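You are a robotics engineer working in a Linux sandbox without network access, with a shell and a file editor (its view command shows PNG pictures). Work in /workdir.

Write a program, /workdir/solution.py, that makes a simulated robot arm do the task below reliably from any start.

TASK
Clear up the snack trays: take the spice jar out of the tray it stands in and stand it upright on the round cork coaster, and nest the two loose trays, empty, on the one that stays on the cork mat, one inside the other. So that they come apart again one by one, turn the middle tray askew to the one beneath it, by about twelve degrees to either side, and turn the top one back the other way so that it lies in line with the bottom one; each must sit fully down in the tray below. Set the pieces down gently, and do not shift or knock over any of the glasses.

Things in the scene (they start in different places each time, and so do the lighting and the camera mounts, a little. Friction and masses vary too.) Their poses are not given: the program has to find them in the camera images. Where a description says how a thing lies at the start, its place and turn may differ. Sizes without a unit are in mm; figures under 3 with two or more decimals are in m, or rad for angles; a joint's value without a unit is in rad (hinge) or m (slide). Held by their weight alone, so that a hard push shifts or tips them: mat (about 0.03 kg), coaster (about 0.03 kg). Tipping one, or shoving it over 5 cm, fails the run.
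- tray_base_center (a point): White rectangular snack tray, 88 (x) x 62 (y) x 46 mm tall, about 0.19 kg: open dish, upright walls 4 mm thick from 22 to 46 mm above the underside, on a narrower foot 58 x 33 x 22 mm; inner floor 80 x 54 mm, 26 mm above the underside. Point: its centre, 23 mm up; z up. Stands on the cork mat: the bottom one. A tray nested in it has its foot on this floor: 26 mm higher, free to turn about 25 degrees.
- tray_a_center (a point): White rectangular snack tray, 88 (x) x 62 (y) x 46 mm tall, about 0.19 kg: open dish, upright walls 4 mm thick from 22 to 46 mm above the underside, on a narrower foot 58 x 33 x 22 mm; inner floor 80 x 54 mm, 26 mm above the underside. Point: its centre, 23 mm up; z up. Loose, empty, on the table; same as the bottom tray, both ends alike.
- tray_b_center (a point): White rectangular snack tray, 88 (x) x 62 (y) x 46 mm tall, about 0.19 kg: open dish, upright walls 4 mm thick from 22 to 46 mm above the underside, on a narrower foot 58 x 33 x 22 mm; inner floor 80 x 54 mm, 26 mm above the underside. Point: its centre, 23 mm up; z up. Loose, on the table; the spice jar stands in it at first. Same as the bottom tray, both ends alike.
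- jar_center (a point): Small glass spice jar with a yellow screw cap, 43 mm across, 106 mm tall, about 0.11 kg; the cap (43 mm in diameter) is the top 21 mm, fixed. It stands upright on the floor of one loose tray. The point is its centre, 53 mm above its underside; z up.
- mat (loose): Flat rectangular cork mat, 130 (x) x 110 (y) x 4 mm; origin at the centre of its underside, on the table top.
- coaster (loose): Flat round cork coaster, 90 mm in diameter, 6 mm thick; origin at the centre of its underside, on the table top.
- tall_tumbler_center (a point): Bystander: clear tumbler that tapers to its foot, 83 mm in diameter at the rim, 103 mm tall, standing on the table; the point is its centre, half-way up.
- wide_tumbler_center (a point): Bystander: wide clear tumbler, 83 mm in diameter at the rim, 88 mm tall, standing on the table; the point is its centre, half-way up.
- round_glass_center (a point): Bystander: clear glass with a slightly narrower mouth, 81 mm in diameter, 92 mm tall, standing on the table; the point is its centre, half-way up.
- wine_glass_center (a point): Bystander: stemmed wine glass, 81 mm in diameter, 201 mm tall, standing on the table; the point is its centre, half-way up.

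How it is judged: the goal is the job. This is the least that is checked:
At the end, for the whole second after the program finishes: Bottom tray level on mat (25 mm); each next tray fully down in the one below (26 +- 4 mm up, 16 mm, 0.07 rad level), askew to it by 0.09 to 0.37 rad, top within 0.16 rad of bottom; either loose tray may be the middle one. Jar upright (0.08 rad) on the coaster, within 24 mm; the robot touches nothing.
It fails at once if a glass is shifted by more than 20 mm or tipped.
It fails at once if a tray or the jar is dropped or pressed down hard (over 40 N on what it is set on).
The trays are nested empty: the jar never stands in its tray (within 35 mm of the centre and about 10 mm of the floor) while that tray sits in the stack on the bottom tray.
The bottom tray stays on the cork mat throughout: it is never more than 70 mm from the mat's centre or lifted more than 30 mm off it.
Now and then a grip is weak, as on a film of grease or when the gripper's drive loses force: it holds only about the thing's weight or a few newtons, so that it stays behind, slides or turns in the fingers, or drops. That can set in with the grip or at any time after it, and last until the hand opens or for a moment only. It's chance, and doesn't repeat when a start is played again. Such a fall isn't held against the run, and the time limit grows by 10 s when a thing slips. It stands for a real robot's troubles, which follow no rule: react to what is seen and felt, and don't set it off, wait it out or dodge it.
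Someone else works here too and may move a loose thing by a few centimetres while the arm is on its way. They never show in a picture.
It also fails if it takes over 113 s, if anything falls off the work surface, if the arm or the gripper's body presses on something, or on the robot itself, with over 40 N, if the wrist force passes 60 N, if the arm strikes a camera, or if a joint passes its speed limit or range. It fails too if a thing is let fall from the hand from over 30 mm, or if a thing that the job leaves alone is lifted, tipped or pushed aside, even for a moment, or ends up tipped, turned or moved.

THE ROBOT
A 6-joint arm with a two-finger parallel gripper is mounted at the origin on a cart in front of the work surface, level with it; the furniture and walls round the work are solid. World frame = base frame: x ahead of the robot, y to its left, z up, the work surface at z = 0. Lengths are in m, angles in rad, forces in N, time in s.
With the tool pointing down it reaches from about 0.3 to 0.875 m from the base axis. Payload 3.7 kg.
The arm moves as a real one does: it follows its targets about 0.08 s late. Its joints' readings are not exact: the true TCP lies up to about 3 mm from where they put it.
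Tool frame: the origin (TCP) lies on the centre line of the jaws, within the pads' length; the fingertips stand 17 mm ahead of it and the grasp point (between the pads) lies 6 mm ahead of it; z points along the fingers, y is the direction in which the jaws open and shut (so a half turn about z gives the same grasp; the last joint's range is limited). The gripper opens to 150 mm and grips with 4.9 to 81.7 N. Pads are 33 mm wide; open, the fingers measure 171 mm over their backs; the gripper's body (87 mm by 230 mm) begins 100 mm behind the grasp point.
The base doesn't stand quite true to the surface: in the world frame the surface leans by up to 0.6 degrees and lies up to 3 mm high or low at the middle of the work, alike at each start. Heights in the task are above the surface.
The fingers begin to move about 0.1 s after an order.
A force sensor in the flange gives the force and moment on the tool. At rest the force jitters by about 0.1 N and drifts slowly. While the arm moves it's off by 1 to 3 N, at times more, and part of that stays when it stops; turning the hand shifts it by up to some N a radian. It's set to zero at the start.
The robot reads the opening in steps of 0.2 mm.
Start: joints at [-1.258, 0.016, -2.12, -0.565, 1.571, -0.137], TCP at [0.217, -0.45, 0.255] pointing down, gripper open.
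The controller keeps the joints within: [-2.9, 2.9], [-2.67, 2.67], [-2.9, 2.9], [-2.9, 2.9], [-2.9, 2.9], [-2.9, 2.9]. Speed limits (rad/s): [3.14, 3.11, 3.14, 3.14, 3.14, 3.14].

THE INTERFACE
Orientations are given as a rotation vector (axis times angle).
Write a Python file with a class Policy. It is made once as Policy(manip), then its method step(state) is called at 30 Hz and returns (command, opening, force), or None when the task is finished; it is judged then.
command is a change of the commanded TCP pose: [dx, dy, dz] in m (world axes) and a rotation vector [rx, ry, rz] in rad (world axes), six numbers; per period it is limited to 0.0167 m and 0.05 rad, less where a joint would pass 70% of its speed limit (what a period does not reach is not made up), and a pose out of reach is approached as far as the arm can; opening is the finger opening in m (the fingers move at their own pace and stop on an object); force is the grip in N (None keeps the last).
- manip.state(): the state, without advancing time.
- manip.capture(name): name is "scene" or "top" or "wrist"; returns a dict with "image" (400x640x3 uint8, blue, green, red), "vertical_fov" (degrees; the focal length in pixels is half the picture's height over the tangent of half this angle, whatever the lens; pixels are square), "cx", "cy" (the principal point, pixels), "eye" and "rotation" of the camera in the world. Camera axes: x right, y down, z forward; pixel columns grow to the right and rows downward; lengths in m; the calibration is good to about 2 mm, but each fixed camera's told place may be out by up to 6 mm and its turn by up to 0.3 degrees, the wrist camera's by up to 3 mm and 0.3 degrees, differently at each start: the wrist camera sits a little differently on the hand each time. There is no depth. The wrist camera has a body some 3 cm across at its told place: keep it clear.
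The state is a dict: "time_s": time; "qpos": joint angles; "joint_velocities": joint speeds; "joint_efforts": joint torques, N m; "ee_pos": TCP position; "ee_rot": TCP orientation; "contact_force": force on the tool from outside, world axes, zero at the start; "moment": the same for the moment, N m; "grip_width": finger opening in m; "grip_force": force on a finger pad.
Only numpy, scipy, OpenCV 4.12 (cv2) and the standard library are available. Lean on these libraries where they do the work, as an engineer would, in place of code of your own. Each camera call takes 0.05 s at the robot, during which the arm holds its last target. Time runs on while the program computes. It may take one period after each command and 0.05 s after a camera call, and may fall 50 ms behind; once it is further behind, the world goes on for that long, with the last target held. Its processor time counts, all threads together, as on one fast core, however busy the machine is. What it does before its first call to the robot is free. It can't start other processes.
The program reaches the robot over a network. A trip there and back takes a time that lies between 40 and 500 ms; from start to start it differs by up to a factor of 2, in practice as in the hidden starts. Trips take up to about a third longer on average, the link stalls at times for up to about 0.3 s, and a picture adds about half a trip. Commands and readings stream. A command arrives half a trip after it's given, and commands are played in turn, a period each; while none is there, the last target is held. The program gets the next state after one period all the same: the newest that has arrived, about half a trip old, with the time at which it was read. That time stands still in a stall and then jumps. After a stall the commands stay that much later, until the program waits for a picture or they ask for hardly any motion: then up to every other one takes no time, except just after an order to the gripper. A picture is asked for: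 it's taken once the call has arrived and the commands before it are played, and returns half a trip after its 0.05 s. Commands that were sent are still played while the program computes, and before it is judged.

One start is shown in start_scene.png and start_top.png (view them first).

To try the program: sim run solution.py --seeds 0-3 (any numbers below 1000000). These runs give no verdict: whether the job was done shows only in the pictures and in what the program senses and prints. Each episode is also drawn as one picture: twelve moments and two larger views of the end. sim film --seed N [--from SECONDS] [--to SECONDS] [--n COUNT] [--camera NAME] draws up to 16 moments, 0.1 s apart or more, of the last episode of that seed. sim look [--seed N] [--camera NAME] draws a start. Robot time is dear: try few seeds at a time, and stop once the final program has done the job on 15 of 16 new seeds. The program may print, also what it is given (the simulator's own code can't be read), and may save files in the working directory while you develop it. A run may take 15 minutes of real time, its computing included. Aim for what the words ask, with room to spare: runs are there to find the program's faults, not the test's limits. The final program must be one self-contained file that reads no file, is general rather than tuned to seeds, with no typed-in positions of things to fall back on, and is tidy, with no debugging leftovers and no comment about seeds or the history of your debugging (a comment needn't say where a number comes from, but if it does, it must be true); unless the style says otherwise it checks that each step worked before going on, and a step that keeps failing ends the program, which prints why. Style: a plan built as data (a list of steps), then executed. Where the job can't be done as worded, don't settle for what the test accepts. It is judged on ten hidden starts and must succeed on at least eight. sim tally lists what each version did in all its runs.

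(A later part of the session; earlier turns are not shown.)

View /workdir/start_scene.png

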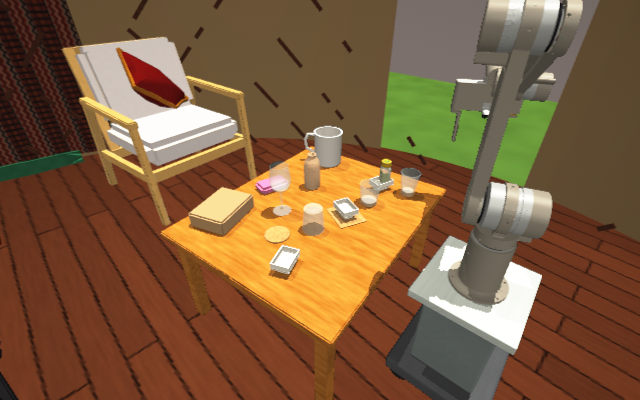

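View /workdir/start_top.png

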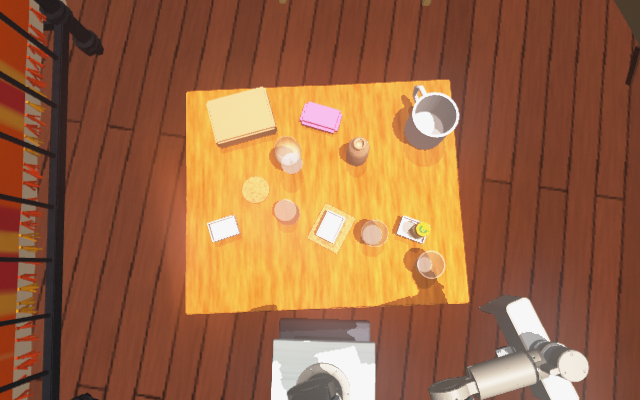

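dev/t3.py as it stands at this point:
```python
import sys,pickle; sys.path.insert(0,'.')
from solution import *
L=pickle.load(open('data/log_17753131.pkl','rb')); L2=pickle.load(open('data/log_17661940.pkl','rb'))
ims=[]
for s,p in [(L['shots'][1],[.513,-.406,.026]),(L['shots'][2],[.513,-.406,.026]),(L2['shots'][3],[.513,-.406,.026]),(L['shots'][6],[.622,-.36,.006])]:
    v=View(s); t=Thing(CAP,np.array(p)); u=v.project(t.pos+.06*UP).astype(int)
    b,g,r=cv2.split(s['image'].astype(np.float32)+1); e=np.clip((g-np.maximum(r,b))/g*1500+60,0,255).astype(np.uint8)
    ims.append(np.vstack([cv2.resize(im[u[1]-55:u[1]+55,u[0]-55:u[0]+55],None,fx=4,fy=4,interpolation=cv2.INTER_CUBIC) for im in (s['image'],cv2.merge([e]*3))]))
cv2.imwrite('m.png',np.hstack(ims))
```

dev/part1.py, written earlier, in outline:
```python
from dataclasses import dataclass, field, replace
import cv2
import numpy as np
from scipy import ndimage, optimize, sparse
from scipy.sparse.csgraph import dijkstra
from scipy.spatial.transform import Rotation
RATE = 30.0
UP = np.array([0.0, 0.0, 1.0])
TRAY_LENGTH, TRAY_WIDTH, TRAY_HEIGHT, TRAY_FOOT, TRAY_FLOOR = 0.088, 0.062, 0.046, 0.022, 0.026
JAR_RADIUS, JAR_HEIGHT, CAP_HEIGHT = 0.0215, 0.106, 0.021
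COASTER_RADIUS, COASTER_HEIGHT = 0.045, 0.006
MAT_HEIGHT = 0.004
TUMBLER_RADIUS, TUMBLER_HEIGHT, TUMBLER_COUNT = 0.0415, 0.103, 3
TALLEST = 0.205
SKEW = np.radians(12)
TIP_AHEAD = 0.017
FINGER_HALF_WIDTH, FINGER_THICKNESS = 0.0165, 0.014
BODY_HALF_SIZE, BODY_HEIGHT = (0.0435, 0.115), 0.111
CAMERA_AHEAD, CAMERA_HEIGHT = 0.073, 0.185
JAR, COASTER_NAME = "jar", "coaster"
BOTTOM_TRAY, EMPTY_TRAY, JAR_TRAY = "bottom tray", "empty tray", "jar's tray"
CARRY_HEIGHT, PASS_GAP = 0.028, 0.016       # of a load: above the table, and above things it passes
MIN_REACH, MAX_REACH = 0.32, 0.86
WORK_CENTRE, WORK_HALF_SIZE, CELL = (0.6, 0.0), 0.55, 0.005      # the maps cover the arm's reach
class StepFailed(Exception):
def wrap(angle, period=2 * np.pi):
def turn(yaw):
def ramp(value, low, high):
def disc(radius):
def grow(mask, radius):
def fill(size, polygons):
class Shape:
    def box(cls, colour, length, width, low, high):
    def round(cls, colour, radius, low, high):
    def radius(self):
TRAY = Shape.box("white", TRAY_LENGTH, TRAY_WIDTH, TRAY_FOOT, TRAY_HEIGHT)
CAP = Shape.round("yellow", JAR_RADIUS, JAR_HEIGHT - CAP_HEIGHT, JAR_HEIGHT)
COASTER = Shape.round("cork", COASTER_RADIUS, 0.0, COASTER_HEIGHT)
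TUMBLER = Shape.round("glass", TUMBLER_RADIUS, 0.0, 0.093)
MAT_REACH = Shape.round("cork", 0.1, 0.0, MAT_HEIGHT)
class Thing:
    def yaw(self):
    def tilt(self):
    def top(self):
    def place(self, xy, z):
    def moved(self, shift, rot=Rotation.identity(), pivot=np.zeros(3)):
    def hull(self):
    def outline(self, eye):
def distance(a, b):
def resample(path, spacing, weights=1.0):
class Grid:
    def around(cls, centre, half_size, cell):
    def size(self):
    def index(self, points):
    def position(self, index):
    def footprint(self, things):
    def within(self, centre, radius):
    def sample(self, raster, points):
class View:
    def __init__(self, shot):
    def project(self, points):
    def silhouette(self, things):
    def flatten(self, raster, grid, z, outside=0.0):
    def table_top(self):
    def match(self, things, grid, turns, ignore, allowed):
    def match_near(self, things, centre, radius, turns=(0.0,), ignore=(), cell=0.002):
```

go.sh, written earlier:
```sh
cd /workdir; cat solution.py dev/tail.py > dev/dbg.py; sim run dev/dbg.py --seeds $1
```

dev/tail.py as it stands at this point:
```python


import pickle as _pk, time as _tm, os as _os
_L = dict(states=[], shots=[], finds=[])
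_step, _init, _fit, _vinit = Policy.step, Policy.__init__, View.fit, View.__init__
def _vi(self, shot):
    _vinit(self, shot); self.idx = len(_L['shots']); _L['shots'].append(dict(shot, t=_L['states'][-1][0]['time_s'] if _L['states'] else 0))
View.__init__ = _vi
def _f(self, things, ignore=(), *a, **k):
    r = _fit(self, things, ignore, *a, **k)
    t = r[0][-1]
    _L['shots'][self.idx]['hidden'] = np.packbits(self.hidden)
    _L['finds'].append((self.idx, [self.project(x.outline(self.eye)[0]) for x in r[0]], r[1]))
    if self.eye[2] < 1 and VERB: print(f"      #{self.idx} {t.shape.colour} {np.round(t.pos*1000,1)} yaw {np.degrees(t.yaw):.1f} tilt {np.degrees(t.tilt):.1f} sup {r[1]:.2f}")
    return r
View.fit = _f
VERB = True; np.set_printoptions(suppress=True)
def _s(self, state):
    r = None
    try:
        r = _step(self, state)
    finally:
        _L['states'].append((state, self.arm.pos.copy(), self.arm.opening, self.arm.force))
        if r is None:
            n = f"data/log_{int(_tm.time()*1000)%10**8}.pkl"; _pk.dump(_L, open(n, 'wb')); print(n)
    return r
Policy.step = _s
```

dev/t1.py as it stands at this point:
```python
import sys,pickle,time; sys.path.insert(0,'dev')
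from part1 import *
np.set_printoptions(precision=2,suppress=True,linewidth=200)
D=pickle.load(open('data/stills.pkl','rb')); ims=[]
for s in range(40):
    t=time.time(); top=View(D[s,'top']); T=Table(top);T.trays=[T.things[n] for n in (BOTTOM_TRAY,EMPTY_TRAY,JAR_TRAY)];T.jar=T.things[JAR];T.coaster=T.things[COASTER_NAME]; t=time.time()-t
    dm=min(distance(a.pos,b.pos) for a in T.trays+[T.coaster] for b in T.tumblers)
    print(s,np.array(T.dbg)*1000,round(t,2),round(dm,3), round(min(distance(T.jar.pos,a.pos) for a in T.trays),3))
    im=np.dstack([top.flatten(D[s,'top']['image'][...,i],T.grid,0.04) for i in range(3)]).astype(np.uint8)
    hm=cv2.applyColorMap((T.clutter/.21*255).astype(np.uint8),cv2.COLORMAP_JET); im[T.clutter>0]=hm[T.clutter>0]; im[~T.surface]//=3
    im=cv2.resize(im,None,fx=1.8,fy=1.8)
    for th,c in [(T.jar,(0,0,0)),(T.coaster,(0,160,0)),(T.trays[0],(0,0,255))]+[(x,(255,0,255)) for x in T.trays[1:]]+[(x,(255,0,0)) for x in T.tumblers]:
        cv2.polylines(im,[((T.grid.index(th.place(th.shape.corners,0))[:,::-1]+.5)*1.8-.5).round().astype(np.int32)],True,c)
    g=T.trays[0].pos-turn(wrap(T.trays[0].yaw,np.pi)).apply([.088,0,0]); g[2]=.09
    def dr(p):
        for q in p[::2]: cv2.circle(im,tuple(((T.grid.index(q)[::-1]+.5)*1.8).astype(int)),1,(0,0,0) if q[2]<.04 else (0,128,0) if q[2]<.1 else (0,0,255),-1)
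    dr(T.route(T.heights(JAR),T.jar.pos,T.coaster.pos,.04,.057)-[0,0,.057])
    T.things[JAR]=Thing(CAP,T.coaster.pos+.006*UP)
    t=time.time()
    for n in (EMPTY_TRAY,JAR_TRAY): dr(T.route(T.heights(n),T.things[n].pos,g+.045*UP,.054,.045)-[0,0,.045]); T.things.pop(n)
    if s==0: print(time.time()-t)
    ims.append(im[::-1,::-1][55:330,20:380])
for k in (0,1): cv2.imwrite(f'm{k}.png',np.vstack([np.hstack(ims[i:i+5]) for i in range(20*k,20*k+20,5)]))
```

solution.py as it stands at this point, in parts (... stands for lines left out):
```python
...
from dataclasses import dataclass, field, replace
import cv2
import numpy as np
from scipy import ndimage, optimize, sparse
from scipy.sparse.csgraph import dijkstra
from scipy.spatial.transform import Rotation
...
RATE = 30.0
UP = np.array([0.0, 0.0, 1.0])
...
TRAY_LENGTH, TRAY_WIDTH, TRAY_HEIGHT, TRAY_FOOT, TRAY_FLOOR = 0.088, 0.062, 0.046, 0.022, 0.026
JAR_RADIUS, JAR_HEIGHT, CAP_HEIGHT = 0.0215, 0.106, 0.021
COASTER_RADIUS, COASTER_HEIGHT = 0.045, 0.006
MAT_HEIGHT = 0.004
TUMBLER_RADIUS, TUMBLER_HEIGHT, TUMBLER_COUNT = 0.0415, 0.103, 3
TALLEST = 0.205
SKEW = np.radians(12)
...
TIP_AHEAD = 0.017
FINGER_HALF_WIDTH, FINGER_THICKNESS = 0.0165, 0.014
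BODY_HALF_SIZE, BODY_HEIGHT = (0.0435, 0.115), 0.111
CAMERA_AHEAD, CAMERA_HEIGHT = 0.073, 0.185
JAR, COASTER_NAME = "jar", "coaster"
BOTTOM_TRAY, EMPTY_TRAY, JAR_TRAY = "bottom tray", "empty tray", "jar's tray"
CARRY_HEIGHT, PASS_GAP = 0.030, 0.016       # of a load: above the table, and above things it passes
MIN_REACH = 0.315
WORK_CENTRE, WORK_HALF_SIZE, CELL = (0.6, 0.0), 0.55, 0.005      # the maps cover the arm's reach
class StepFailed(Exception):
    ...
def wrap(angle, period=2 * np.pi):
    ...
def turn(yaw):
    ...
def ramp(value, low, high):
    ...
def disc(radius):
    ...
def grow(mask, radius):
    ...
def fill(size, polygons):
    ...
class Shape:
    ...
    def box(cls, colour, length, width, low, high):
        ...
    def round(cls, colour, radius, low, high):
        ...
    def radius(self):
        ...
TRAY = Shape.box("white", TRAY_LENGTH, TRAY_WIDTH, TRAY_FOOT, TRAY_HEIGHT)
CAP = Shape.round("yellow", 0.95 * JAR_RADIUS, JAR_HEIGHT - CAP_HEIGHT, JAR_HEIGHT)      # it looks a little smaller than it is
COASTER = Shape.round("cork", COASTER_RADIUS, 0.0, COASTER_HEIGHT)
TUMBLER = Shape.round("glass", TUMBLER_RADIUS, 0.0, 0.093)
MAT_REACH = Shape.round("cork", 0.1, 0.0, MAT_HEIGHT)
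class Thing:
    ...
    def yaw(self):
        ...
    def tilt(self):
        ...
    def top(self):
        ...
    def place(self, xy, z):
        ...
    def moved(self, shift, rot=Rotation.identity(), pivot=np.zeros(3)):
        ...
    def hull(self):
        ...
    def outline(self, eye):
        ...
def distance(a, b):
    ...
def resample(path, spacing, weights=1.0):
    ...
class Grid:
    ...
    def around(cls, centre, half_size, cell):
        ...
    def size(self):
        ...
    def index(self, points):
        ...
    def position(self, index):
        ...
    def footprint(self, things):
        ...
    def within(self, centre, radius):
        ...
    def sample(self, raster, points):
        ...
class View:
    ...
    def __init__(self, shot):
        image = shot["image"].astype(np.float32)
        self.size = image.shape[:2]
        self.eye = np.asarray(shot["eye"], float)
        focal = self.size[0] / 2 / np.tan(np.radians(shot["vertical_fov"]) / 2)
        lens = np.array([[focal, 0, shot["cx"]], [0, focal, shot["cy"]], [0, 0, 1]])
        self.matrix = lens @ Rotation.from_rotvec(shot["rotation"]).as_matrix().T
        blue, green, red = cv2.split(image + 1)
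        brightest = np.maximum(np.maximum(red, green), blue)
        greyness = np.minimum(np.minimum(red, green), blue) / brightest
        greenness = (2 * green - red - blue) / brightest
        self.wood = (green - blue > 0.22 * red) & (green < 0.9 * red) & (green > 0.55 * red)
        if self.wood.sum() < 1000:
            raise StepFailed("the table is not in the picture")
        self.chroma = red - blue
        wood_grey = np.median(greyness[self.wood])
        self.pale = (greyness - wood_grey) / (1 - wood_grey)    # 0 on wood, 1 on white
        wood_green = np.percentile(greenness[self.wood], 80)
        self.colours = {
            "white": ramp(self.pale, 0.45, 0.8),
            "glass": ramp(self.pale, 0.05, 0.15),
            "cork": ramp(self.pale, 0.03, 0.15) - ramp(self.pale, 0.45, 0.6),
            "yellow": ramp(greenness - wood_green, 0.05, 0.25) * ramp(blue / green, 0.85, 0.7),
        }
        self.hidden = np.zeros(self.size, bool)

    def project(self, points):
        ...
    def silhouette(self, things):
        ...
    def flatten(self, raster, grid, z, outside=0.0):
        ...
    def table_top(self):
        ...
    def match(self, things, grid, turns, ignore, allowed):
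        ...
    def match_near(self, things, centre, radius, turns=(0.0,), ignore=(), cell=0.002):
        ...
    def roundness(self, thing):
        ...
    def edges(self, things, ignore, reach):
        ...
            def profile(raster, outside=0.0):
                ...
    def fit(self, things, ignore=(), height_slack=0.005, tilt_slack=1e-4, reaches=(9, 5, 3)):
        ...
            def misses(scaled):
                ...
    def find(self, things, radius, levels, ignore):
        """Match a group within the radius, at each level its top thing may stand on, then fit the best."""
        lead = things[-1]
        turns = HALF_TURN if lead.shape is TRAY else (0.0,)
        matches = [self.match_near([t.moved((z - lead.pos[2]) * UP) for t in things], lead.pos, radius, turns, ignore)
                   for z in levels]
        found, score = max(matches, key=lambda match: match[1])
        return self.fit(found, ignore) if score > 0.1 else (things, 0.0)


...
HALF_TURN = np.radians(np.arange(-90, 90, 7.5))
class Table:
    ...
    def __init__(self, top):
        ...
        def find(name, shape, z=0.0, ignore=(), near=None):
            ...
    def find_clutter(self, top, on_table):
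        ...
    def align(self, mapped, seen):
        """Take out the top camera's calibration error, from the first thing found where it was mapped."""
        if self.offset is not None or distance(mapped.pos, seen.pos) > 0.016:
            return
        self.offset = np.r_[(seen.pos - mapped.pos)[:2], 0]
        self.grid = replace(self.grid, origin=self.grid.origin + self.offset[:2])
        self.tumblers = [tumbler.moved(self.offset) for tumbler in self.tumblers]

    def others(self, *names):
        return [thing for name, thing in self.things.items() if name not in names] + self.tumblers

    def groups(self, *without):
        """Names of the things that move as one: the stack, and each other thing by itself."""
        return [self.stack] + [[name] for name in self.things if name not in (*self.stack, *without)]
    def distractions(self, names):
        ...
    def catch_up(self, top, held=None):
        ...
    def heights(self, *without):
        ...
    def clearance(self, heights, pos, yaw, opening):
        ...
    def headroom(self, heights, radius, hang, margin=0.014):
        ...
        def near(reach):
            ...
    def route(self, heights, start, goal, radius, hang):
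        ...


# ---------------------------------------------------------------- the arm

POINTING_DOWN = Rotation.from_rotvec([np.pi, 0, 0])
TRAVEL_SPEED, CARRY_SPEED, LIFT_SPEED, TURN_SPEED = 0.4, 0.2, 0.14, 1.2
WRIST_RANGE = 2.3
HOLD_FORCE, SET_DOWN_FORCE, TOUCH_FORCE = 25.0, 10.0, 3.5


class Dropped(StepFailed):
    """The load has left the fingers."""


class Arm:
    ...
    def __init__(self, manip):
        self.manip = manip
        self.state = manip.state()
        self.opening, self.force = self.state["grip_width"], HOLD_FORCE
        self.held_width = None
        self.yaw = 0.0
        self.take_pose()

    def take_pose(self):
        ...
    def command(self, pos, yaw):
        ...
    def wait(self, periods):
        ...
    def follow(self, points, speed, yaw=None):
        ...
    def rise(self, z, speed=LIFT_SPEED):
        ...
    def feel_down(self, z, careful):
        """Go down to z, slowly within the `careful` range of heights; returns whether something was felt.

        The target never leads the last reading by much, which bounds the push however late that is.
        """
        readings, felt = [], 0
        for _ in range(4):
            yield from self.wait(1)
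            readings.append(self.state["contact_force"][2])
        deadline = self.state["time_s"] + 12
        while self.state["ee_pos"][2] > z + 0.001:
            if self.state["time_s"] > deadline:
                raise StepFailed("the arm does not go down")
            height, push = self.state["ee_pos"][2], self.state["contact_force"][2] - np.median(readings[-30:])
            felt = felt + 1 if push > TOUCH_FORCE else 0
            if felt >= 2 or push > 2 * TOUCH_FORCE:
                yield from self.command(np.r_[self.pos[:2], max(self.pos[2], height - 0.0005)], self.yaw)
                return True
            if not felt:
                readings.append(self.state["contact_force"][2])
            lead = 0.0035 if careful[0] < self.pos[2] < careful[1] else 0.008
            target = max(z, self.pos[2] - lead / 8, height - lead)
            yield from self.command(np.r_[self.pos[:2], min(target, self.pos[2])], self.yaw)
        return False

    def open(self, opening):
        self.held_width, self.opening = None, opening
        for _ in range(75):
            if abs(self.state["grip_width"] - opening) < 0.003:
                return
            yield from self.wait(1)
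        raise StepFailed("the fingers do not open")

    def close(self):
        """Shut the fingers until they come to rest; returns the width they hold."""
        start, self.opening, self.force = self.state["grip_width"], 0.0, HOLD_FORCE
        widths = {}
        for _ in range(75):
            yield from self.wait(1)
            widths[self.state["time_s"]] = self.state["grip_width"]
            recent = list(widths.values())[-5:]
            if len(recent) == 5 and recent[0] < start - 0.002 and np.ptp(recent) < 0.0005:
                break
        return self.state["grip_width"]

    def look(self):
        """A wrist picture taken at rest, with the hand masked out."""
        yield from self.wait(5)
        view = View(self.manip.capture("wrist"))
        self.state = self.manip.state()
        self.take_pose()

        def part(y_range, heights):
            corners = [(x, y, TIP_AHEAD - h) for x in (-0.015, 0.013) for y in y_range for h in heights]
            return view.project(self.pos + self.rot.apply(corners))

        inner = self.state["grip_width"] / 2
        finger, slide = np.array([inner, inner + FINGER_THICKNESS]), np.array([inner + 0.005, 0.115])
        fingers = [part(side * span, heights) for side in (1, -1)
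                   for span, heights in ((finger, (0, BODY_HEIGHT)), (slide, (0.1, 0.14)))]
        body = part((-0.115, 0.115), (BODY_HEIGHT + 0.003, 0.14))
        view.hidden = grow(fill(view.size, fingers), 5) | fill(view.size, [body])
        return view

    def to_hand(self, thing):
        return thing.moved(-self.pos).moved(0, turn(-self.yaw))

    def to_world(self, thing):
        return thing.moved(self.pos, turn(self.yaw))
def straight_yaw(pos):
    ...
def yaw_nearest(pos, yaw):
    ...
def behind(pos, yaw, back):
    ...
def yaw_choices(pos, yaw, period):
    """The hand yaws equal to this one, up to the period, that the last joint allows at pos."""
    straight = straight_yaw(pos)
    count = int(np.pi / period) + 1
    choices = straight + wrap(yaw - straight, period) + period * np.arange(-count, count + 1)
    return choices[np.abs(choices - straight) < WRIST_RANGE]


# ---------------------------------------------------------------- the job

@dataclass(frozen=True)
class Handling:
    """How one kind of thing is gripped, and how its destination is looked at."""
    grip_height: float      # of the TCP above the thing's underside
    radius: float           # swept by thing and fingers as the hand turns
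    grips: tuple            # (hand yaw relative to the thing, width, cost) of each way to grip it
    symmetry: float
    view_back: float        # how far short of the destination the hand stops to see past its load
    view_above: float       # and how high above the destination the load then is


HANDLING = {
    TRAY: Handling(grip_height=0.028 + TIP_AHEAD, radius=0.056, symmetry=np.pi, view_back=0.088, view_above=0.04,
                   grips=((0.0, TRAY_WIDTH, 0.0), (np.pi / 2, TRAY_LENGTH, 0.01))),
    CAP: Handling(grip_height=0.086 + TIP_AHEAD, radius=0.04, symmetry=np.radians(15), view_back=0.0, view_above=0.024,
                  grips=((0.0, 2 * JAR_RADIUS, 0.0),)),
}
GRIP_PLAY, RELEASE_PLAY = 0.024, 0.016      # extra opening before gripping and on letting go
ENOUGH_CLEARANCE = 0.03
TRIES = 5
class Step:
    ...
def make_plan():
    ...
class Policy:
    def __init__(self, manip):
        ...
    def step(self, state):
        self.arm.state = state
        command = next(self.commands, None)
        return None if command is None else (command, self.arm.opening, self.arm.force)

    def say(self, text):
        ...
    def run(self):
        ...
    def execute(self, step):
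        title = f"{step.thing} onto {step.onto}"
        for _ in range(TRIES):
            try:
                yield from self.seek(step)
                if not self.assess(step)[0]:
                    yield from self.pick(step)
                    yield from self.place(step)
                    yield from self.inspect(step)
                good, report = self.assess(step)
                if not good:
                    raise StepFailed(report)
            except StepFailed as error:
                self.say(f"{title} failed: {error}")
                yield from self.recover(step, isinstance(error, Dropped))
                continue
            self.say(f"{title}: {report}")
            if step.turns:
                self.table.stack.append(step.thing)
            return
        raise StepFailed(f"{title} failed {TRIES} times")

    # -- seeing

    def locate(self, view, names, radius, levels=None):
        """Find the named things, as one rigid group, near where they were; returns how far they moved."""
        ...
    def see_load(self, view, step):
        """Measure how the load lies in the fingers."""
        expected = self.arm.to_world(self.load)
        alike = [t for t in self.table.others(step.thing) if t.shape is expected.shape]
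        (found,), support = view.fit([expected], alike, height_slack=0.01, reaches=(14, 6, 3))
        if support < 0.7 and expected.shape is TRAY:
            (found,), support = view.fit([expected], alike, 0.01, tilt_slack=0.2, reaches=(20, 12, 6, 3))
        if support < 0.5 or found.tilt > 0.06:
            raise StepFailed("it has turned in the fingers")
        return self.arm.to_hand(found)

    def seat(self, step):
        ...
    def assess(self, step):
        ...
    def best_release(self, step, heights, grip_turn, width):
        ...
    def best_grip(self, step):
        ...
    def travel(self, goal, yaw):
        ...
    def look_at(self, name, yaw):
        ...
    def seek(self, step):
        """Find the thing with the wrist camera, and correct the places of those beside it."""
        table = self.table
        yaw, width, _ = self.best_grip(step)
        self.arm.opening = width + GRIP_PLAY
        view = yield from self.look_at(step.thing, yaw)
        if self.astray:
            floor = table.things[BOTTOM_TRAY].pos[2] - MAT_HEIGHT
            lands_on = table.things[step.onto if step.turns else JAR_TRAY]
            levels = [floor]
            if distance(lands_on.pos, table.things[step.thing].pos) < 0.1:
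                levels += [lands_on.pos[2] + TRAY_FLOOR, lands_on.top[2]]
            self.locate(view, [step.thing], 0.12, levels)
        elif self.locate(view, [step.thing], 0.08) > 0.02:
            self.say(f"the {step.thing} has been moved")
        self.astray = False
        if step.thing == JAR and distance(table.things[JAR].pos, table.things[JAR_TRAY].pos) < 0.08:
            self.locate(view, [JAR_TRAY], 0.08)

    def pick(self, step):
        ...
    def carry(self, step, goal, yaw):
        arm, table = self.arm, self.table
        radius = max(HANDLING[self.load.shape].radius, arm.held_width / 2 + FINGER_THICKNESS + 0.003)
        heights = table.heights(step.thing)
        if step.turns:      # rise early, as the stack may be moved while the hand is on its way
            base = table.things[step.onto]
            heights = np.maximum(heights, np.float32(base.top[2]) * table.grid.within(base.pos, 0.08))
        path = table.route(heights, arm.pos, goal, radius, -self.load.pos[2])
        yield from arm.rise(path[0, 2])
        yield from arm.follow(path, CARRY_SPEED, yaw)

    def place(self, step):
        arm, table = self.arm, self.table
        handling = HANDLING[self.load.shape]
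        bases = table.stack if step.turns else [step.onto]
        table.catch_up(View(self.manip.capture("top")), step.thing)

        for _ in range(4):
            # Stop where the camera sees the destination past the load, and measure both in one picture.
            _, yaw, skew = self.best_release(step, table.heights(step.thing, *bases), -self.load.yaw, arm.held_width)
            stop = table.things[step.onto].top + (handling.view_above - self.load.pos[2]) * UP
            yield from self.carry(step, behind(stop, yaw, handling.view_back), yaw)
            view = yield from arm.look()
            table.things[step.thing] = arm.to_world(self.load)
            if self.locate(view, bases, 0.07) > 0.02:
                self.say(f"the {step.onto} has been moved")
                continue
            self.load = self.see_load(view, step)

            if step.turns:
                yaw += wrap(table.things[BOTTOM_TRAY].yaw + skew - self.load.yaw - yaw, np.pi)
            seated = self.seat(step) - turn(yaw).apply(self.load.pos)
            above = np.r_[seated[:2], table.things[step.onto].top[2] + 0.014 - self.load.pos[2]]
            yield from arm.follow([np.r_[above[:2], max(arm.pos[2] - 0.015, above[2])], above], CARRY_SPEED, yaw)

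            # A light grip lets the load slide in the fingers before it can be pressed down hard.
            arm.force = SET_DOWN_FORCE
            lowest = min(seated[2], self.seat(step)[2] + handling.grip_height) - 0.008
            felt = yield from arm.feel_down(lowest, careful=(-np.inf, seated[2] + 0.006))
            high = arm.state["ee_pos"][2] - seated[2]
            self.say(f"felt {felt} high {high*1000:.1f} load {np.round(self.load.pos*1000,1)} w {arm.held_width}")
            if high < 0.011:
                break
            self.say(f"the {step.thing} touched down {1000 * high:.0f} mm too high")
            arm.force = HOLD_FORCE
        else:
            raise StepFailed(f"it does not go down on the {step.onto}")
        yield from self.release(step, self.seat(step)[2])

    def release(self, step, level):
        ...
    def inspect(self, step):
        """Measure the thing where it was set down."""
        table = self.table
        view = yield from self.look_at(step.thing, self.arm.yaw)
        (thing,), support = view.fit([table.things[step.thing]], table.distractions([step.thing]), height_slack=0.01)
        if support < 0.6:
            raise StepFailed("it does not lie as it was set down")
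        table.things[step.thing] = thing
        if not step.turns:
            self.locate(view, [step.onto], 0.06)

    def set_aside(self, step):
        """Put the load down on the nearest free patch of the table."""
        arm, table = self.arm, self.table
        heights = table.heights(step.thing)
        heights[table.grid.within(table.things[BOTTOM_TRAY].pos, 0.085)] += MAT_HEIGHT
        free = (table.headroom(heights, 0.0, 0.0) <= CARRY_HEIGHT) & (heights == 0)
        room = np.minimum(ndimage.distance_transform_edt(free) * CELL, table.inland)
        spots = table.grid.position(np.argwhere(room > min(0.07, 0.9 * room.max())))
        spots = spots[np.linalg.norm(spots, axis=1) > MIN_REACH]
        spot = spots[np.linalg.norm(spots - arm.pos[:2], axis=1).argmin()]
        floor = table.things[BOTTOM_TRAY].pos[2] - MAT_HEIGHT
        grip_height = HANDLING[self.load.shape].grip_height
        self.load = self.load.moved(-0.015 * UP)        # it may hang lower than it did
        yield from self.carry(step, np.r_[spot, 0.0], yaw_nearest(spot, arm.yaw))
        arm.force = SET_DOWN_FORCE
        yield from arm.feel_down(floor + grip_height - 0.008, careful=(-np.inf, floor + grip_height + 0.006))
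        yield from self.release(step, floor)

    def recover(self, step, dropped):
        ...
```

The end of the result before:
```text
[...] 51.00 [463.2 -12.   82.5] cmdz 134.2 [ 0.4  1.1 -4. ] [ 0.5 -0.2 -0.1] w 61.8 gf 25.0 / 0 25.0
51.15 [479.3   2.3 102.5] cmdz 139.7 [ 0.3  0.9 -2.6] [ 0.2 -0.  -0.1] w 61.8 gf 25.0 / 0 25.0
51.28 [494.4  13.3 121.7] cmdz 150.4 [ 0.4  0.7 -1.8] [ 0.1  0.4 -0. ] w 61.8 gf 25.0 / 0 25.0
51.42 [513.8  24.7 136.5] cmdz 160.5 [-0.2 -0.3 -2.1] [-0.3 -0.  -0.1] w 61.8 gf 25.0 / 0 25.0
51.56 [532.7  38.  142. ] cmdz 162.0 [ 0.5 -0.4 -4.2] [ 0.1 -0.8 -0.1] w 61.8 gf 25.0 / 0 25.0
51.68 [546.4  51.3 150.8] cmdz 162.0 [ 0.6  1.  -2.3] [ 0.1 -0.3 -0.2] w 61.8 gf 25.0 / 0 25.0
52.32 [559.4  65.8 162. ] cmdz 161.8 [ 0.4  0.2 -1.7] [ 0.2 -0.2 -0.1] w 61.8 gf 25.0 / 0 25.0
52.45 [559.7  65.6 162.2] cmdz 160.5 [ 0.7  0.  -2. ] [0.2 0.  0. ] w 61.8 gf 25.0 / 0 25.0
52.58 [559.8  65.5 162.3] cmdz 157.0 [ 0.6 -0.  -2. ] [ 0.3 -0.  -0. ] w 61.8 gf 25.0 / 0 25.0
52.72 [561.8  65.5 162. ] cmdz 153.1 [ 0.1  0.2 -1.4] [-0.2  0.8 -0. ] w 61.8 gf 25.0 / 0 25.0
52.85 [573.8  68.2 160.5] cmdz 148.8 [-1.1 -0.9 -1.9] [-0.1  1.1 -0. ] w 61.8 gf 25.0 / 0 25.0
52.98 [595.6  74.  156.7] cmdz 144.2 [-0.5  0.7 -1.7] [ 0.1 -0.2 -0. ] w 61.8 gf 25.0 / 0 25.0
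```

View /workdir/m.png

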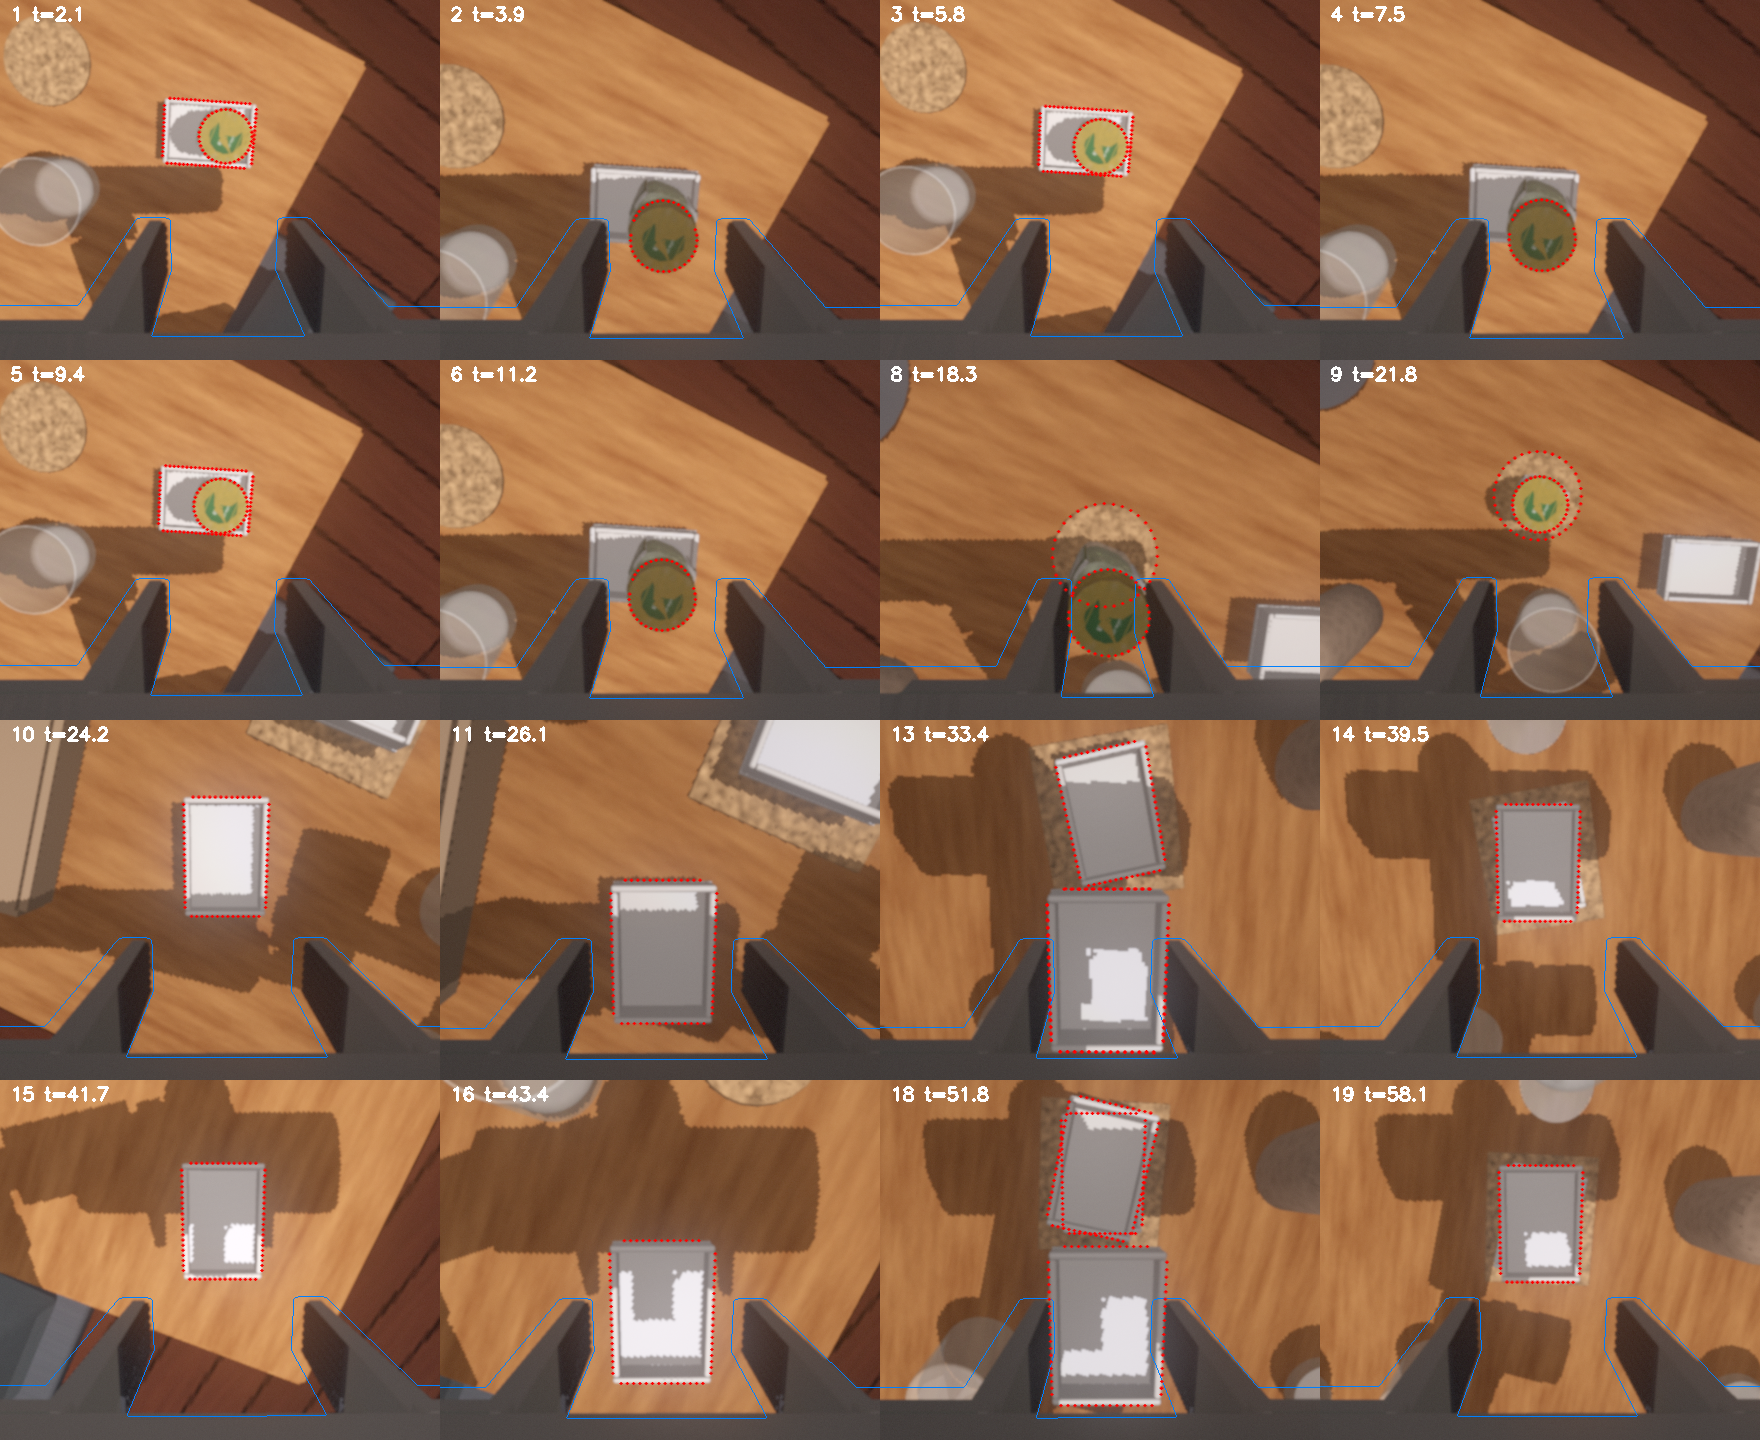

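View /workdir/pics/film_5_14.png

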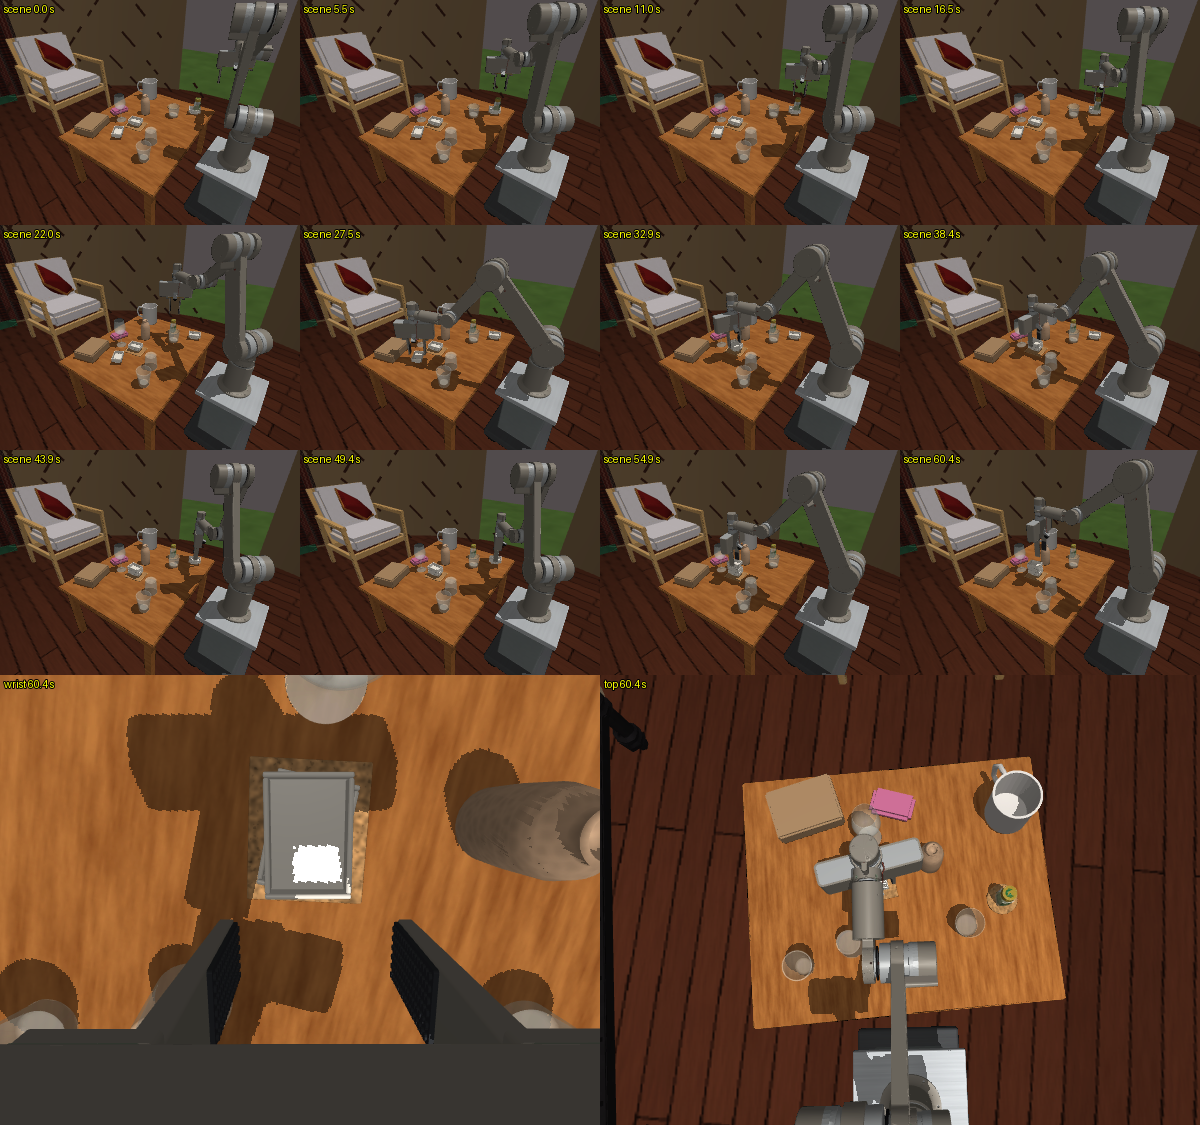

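```bash
cd /workdir; cat > dev/t3.py <<'E'
import sys,pickle; sys.path.insert(0,'.')
from solution import *
L=pickle.load(open('data/log_18001083.pkl','rb')); L2=pickle.load(open('data/log_17991604.pkl','rb'))
ims=[]
for s,u in [(L['shots'][1],(325,135)),(L['shots'][2],(323,235)),(L['shots'][8],(328,250)),(L2['shots'][2],(323,235)),(L2['shots'][4],(328,250))]:
    v=View(s); b,g,r=cv2.split(s['image'].astype(np.float32)+1)
    print(s['image'][u[1]-50:u[1]+55:7,u[0]+18].tolist())
    fs=[v.colours['yellow']*255,(g/r-.6)*500,(b/g-.3)*400]
    ims.append(np.vstack([cv2.resize(im[u[1]-70:u[1]+55,u[0]-60:u[0]+60],None,fx=2.6,fy=2.6,interpolation=cv2.INTER_CUBIC) for im in [s['image']]+[cv2.merge([np.clip(e,0,255).astype(np.uint8)]*3) for e in fs]]))
cv2.imwrite('m.png',np.hstack(ims))
E
python3 dev/t3.py
```

View /workdir/m.png

```text
[[88, 140, 200], [89, 139, 200], [96, 150, 208], [214, 218, 228], [212, 214, 222], [106, 172, 197], [99, 172, 198], [96, 167, 188], [95, 170, 194], [105, 176, 203], [102, 171, 198], [139, 145, 158], [97, 145, 202], [97, 151, 210], [96, 152, 210]]
[[141, 145, 156], [120, 126, 136], [95, 115, 124], [53, 86, 109], [54, 89, 113], [55, 99, 122], [53, 98, 119], [53, 97, 117], [53, 85, 87], [47, 78, 79], [52, 97, 119], [52, 97, 119], [84, 137, 194], [79, 132, 192], [83, 136, 196]]
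[[89, 102, 120], [86, 108, 115], [60, 86, 99], [41, 75, 95], [49, 90, 109], [48, 89, 108], [48, 90, 109], [44, 86, 104], [45, 82, 90], [41, 69, 52], [42, 78, 76], [47, 88, 106], [52, 92, 109], [52, 91, 115], [69, 115, 171]]
[[150, 154, 155], [133, 140, 138], [104, 123, 118], [61, 106, 126], [68, 113, 130], [70, 117, 133], [60, 114, 129], [57, 87, 50], [56, 92, 67], [58, 94, 71], [59, 113, 129], [59, 112, 127], [116, 158, 198], [102, 159, 215], [96, 151, 208]]
[[133, 152, 172], [99, 116, 110], [108, 132, 137], [49, 95, 116], [69, 112, 127], [72, 113, 129], [56, 105, 119], [51, 82, 42], [54, 84, 43], [52, 87, 61], [53, 91, 74], [57, 108, 124], [55, 106, 120], [86, 138, 186], [96, 149, 205]]
```

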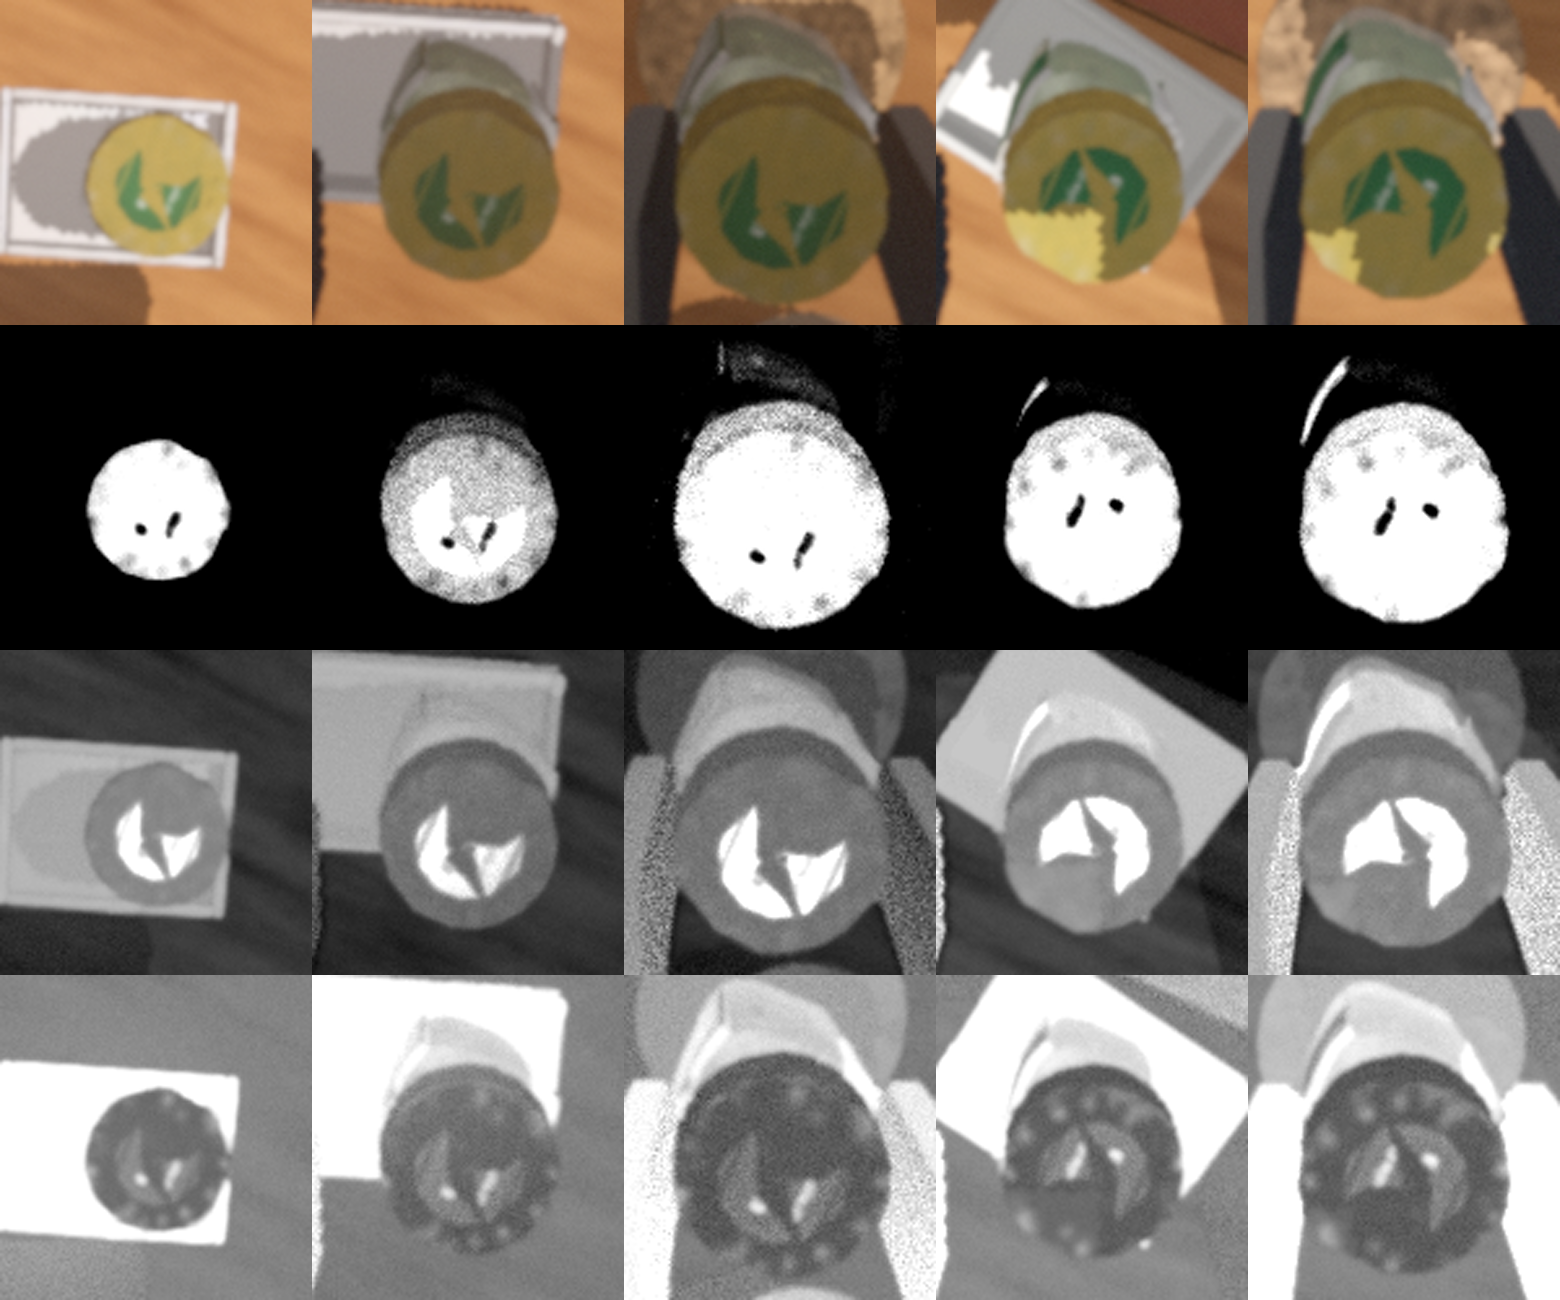

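```bash
cd /workdir; python3 - <<'E'
s=open('solution.py').read()
def rep(a,b):
    global s
    assert s.count(a)>=1,a
    s=s.replace(a,b)
rep('''        wood_green = np.percentile(greenness[self.wood], 80)
''','''        greenness = cv2.blur(greenness, (3, 3)) - np.percentile(greenness[self.wood], 80)
''')
rep('ramp(greenness - wood_green, 0.05, 0.25) * ramp(blue / green, 0.85, 0.7)','ramp(greenness, 0.02, 0.13) * ramp(blue / green, 0.78, 0.64)')
rep('''        body = part((-0.115, 0.115), (BODY_HEIGHT + 0.003, 0.14))
        view.hidden = grow(fill(view.size, fingers), 5) | fill(view.size, [body])
''','''        view.hidden = grow(fill(view.size, fingers), 5)

        # The hand's body fills the picture below the last row in which the table has shown between the fingers.
        middle = view.size[1] // 2
        shows = np.median(view.pale[:, middle - 15:middle + 25], axis=1) < 0.4
        self.body_row = max(self.body_row, np.flatnonzero(shows).max(initial=0))
        view.hidden[self.body_row - 2:] = True
''')
rep('''        self.held_width = None
        self.yaw''','''        self.held_width = None
        self.body_row = 0
        self.yaw''')
rep('''self.opening, self.force = self.state["grip_width"], HOLD_FORCE''','''self.opening = self.state["grip_width"]''')
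rep('''start, self.opening, self.force = self.state["grip_width"], 0.0, HOLD_FORCE''','''start, self.opening = self.state["grip_width"], 0.0''')
rep("HOLD_FORCE, SET_DOWN_FORCE, TOUCH_FORCE = 25.0, 10.0, 3.5","GRIP_FORCE = 13.0       # light enough that a load slides in the fingers before it is pressed down hard\nTOUCH_FORCE, FIRM_FORCE = 2.3, 5.0")
rep("self.arm.opening, self.arm.force)","self.arm.opening, GRIP_FORCE)")
rep('''            # A light grip lets the load slide in the fingers before it can be pressed down hard.
            arm.force = SET_DOWN_FORCE
''','')
rep("            arm.force = HOLD_FORCE\n","")
rep("        arm.force = SET_DOWN_FORCE\n","")
rep('''            if felt >= 2 or push > 2 * TOUCH_FORCE:''','''            if felt >= 8 or (felt >= 2 and push > FIRM_FORCE):''')
rep('''            if not felt:
                readings.append(self.state["contact_force"][2])
''','''            if felt:
                yield from self.wait(1)
                continue
            readings.append(self.state["contact_force"][2])
''')
rep("view_back=0.088, view_above=0.04,","view_back=0.091, view_above=0.046,")
rep('''        if support < 0.7 and expected.shape is TRAY:''','''        if support < 0.6 and expected.shape is TRAY:''')
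rep('''found.tilt > 0.06:
            raise StepFailed("it has turned in the fingers")
        return self.arm.to_hand(found)''','''found.tilt > 0.15:
            raise StepFailed("it has turned in the fingers")
        return self.arm.to_hand(found.moved(min(expected.pos[2] - found.pos[2], 0) * UP))''')
rep('''        found, score = max(matches, key=lambda match: match[1])
        return self.fit(found, ignore) if''','''        found, score = max(matches, key=lambda match: match[1])
        return self.fit(found, ignore, 1e-4 if lead.shape is CAP else 0.005) if''')
# jar level
i=s.index("        if self.astray:\n            floor"); j=s.index("    def pick(")
s=s[:i]+'''        levels = None
        if self.astray:
            levels = [table.floor]
            base = table.things[step.onto]
            if step.turns and distance(base.pos, table.things[step.thing].pos) < 0.12:
                levels += [base.pos[2] + TRAY_FLOOR, base.top[2]]
        if self.locate(view, [step.thing], 0.12 if self.astray else 0.08, levels) > 0.02 and not self.astray:
            self.say(f"the {step.thing} has been moved")
        self.astray = False
        if step.thing == JAR:
            # The cap is too small to give its own height well; that follows from what the jar stands on.
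            level = table.floor
            for name, rise in ((JAR_TRAY, TRAY_FLOOR), (COASTER_NAME, COASTER_HEIGHT)):
                if distance(table.things[JAR].pos, table.things[name].pos) < 0.08 and name not in table.stack:
                    self.locate(view, [name], 0.08)
                    if distance(table.things[JAR].pos, table.things[name].pos) < 0.04:
                        level = table.things[name].pos[2] + rise
            self.locate(view, [JAR], 0.02, [level])

'''+s[j:]
rep('''        floor = table.things[BOTTOM_TRAY].pos[2] - MAT_HEIGHT
        grip_height''','''        floor = table.floor
        grip_height''')
rep('''    def others(self''','''    @property
    def floor(self):
        return self.things[BOTTOM_TRAY].pos[2] - MAT_HEIGHT

    def others(self''')
rep('''        (thing,), support = view.fit([table.things[step.thing]], table.distractions([step.thing]), height_slack=0.01)
        if support < 0.6:
            raise StepFailed("it does not lie as it was set down")
        table.things[step.thing] = thing
        if not step.turns:
            self.locate(view, [step.onto], 0.06)
''','''        if step.turns:
            found, support = view.fit([table.things[step.thing]], table.distractions([step.thing]), height_slack=0.01)
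            if support < 0.7:
                raise StepFailed("it does not lie as it was set down")
            table.things[step.thing] = found[0]
        else:
            self.locate(view, [step.thing], 0.06)
            self.locate(view, [step.onto], 0.06)
''')
open('solution.py','w').write(s)
E
sed -i 's/self.arm.force))/0))/' dev/tail.py
sed -i "s/sys.path.insert(0,'dev')/sys.path.insert(0,'.')/; s/from part1/from solution/; s/np.array(T.dbg)\*1000,//" dev/t1.py; python3 dev/t1.py | awk '{print $NF}' | tr '\n' ' '
sed -i 's/^VERB = True/VERB = False/' dev/tail.py;  bash dev/go.sh 15,18,24,6
```

```text
0.002 0.07140445709228516 0.009 0.015 0.004 0.003 0.013 0.005 0.004 0.008 0.012 0.007 0.003 0.014 0.016 0.013 0.004 0.005 0.008 0.013 0.003 0.007 0.003 0.004 0.017 0.006 0.006 0.008 0.003 0.011 0.016 0.011 0.006 0.011 0.006 0.008 0.006 0.008 0.015 0.001 0.011 seed 15: ran (29.44 s, 1.53 s of it while the program computed)
  peaks (forces smoothed over 0.04 s; joint_speed as a share of its limit): {'wrist_N': 15.32, 'joint_speed': 0.45}
  printed:
     13.8 s  felt True high 4.6 load [   0.5    1.5 -103. ] w 0.042185999999999994
     16.0 s  jar onto coaster: 2.5 mm off centre, -2.1 mm in height
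     19.0 s  empty tray onto bottom tray failed: there is no room for the hand
     20.9 s  empty tray onto bottom tray failed: there is no room for the hand
     22.9 s  empty tray onto bottom tray failed: there is no room for the hand
     24.9 s  empty tray onto bottom tray failed: there is no room for the hand
     26.9 s  empty tray onto bottom tray failed: there is no room for the hand
     27.9 s  gave up: empty tray onto bottom tray failed 5 times
    data/log_18137168.pkl
seed 18: ran (56.2 s, 1.68 s of it while the program computed)
  peaks (forces smoothed over 0.04 s; joint_speed as a share of its limit): {'wrist_N': 16.94, 'joint_speed': 0.35}; upsets: ['tray_a was moved 35 mm at 17.5 s']
  printed:
     13.8 s  felt True high 4.4 load [  -1.1   -2.5 -108.6] w 0.042008
     16.1 s  jar onto coaster: 2.4 mm off centre, -1.5 mm in height
     18.5 s  the empty tray has been moved
     31.6 s  felt True high -1.6 load [ -0.4  -2.  -45.9] w 0.061944
     33.8 s  empty tray onto bottom tray: 1.3 mm off centre, +1.2 mm in height, -11.9 degrees to the bottom tray
     52.1 s  felt True high -2.4 load [ -0.5  -2.  -45.1] w 0.061944
     54.4 s  jar's tray onto empty tray: 1.8 mm off centre, +0.3 mm in height, +0.6 degrees to the bottom tray
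     54.4 s  done
    data/log_18155668.pkl
seed 24: ran (56.08 s, 1.88 s of it while the program computed)
  peaks (forces smoothed over 0.04 s; joint_speed as a share of its limit): {'wrist_N': 17.78, 'joint_speed': 0.4}; upsets: ['tray_a was moved 35 mm at 1.6 s']
  printed:
     17.7 s  felt True high 1.9 load [  -1.3    0.7 -107. ] w 0.042185999999999994
     19.9 s  jar onto coaster: 1.1 mm off centre, -2.3 mm in height
     23.2 s  the empty tray has been moved
     38.3 s  felt True high -1.1 load [ -1.    0.7 -45.8] w 0.061944
     40.5 s  empty tray onto bottom tray: 0.1 mm off centre, +0.2 mm in height, -12.4 degrees to the bottom tray
     42.9 s  jar's tray onto empty tray failed: there is no room for the hand
     47.5 s  jar's tray onto empty tray failed: there is no room for the hand
     49.6 s  jar's tray onto empty tray failed: there is no room for the hand
     51.6 s  jar's tray onto empty tray failed: there is no room for the hand
     53.6 s  jar's tray onto empty tray failed: there is no room for the hand
     54.5 s  gave up: jar's tray onto empty tray failed 5 times
    data/log_18154843.pkl
seed 6: ran (55.01 s, 1.61 s of it while the program computed)
  peaks (forces smoothed over 0.04 s; joint_speed as a share of its limit): {'wrist_N': 18.87, 'joint_speed': 0.36}
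  printed:
     16.6 s  felt True high 6.3 load [   0.4   -2.6 -103.5] w 0.042185999999999994
     18.8 s  jar onto coaster: 4.4 mm off centre, -3.0 mm in height
     33.7 s  felt True high -1.2 load [ -0.4  -2.5 -45.2] w 0.061944
     35.9 s  empty tray onto bottom tray: 0.7 mm off centre, -0.3 mm in height, -12.2 degrees to the bottom tray
     51.1 s  felt True high -0.4 load [ -0.2  -2.5 -47.3] w 0.061944
     53.2 s  jar's tray onto empty tray: 0.8 mm off centre, +0.1 mm in height, -0.1 degrees to the bottom tray
     53.2 s  done
    data/log_18155095.pkl
seed 6 drawn, picture: /workdir/pics/film_9_6.png
seed 15 drawn, picture: /workdir/pics/film_9_15.png
seed 18 drawn, picture: /workdir/pics/film_9_18.png
seed 24 drawn, picture: /workdir/pics/film_9_24.png
4 run
```

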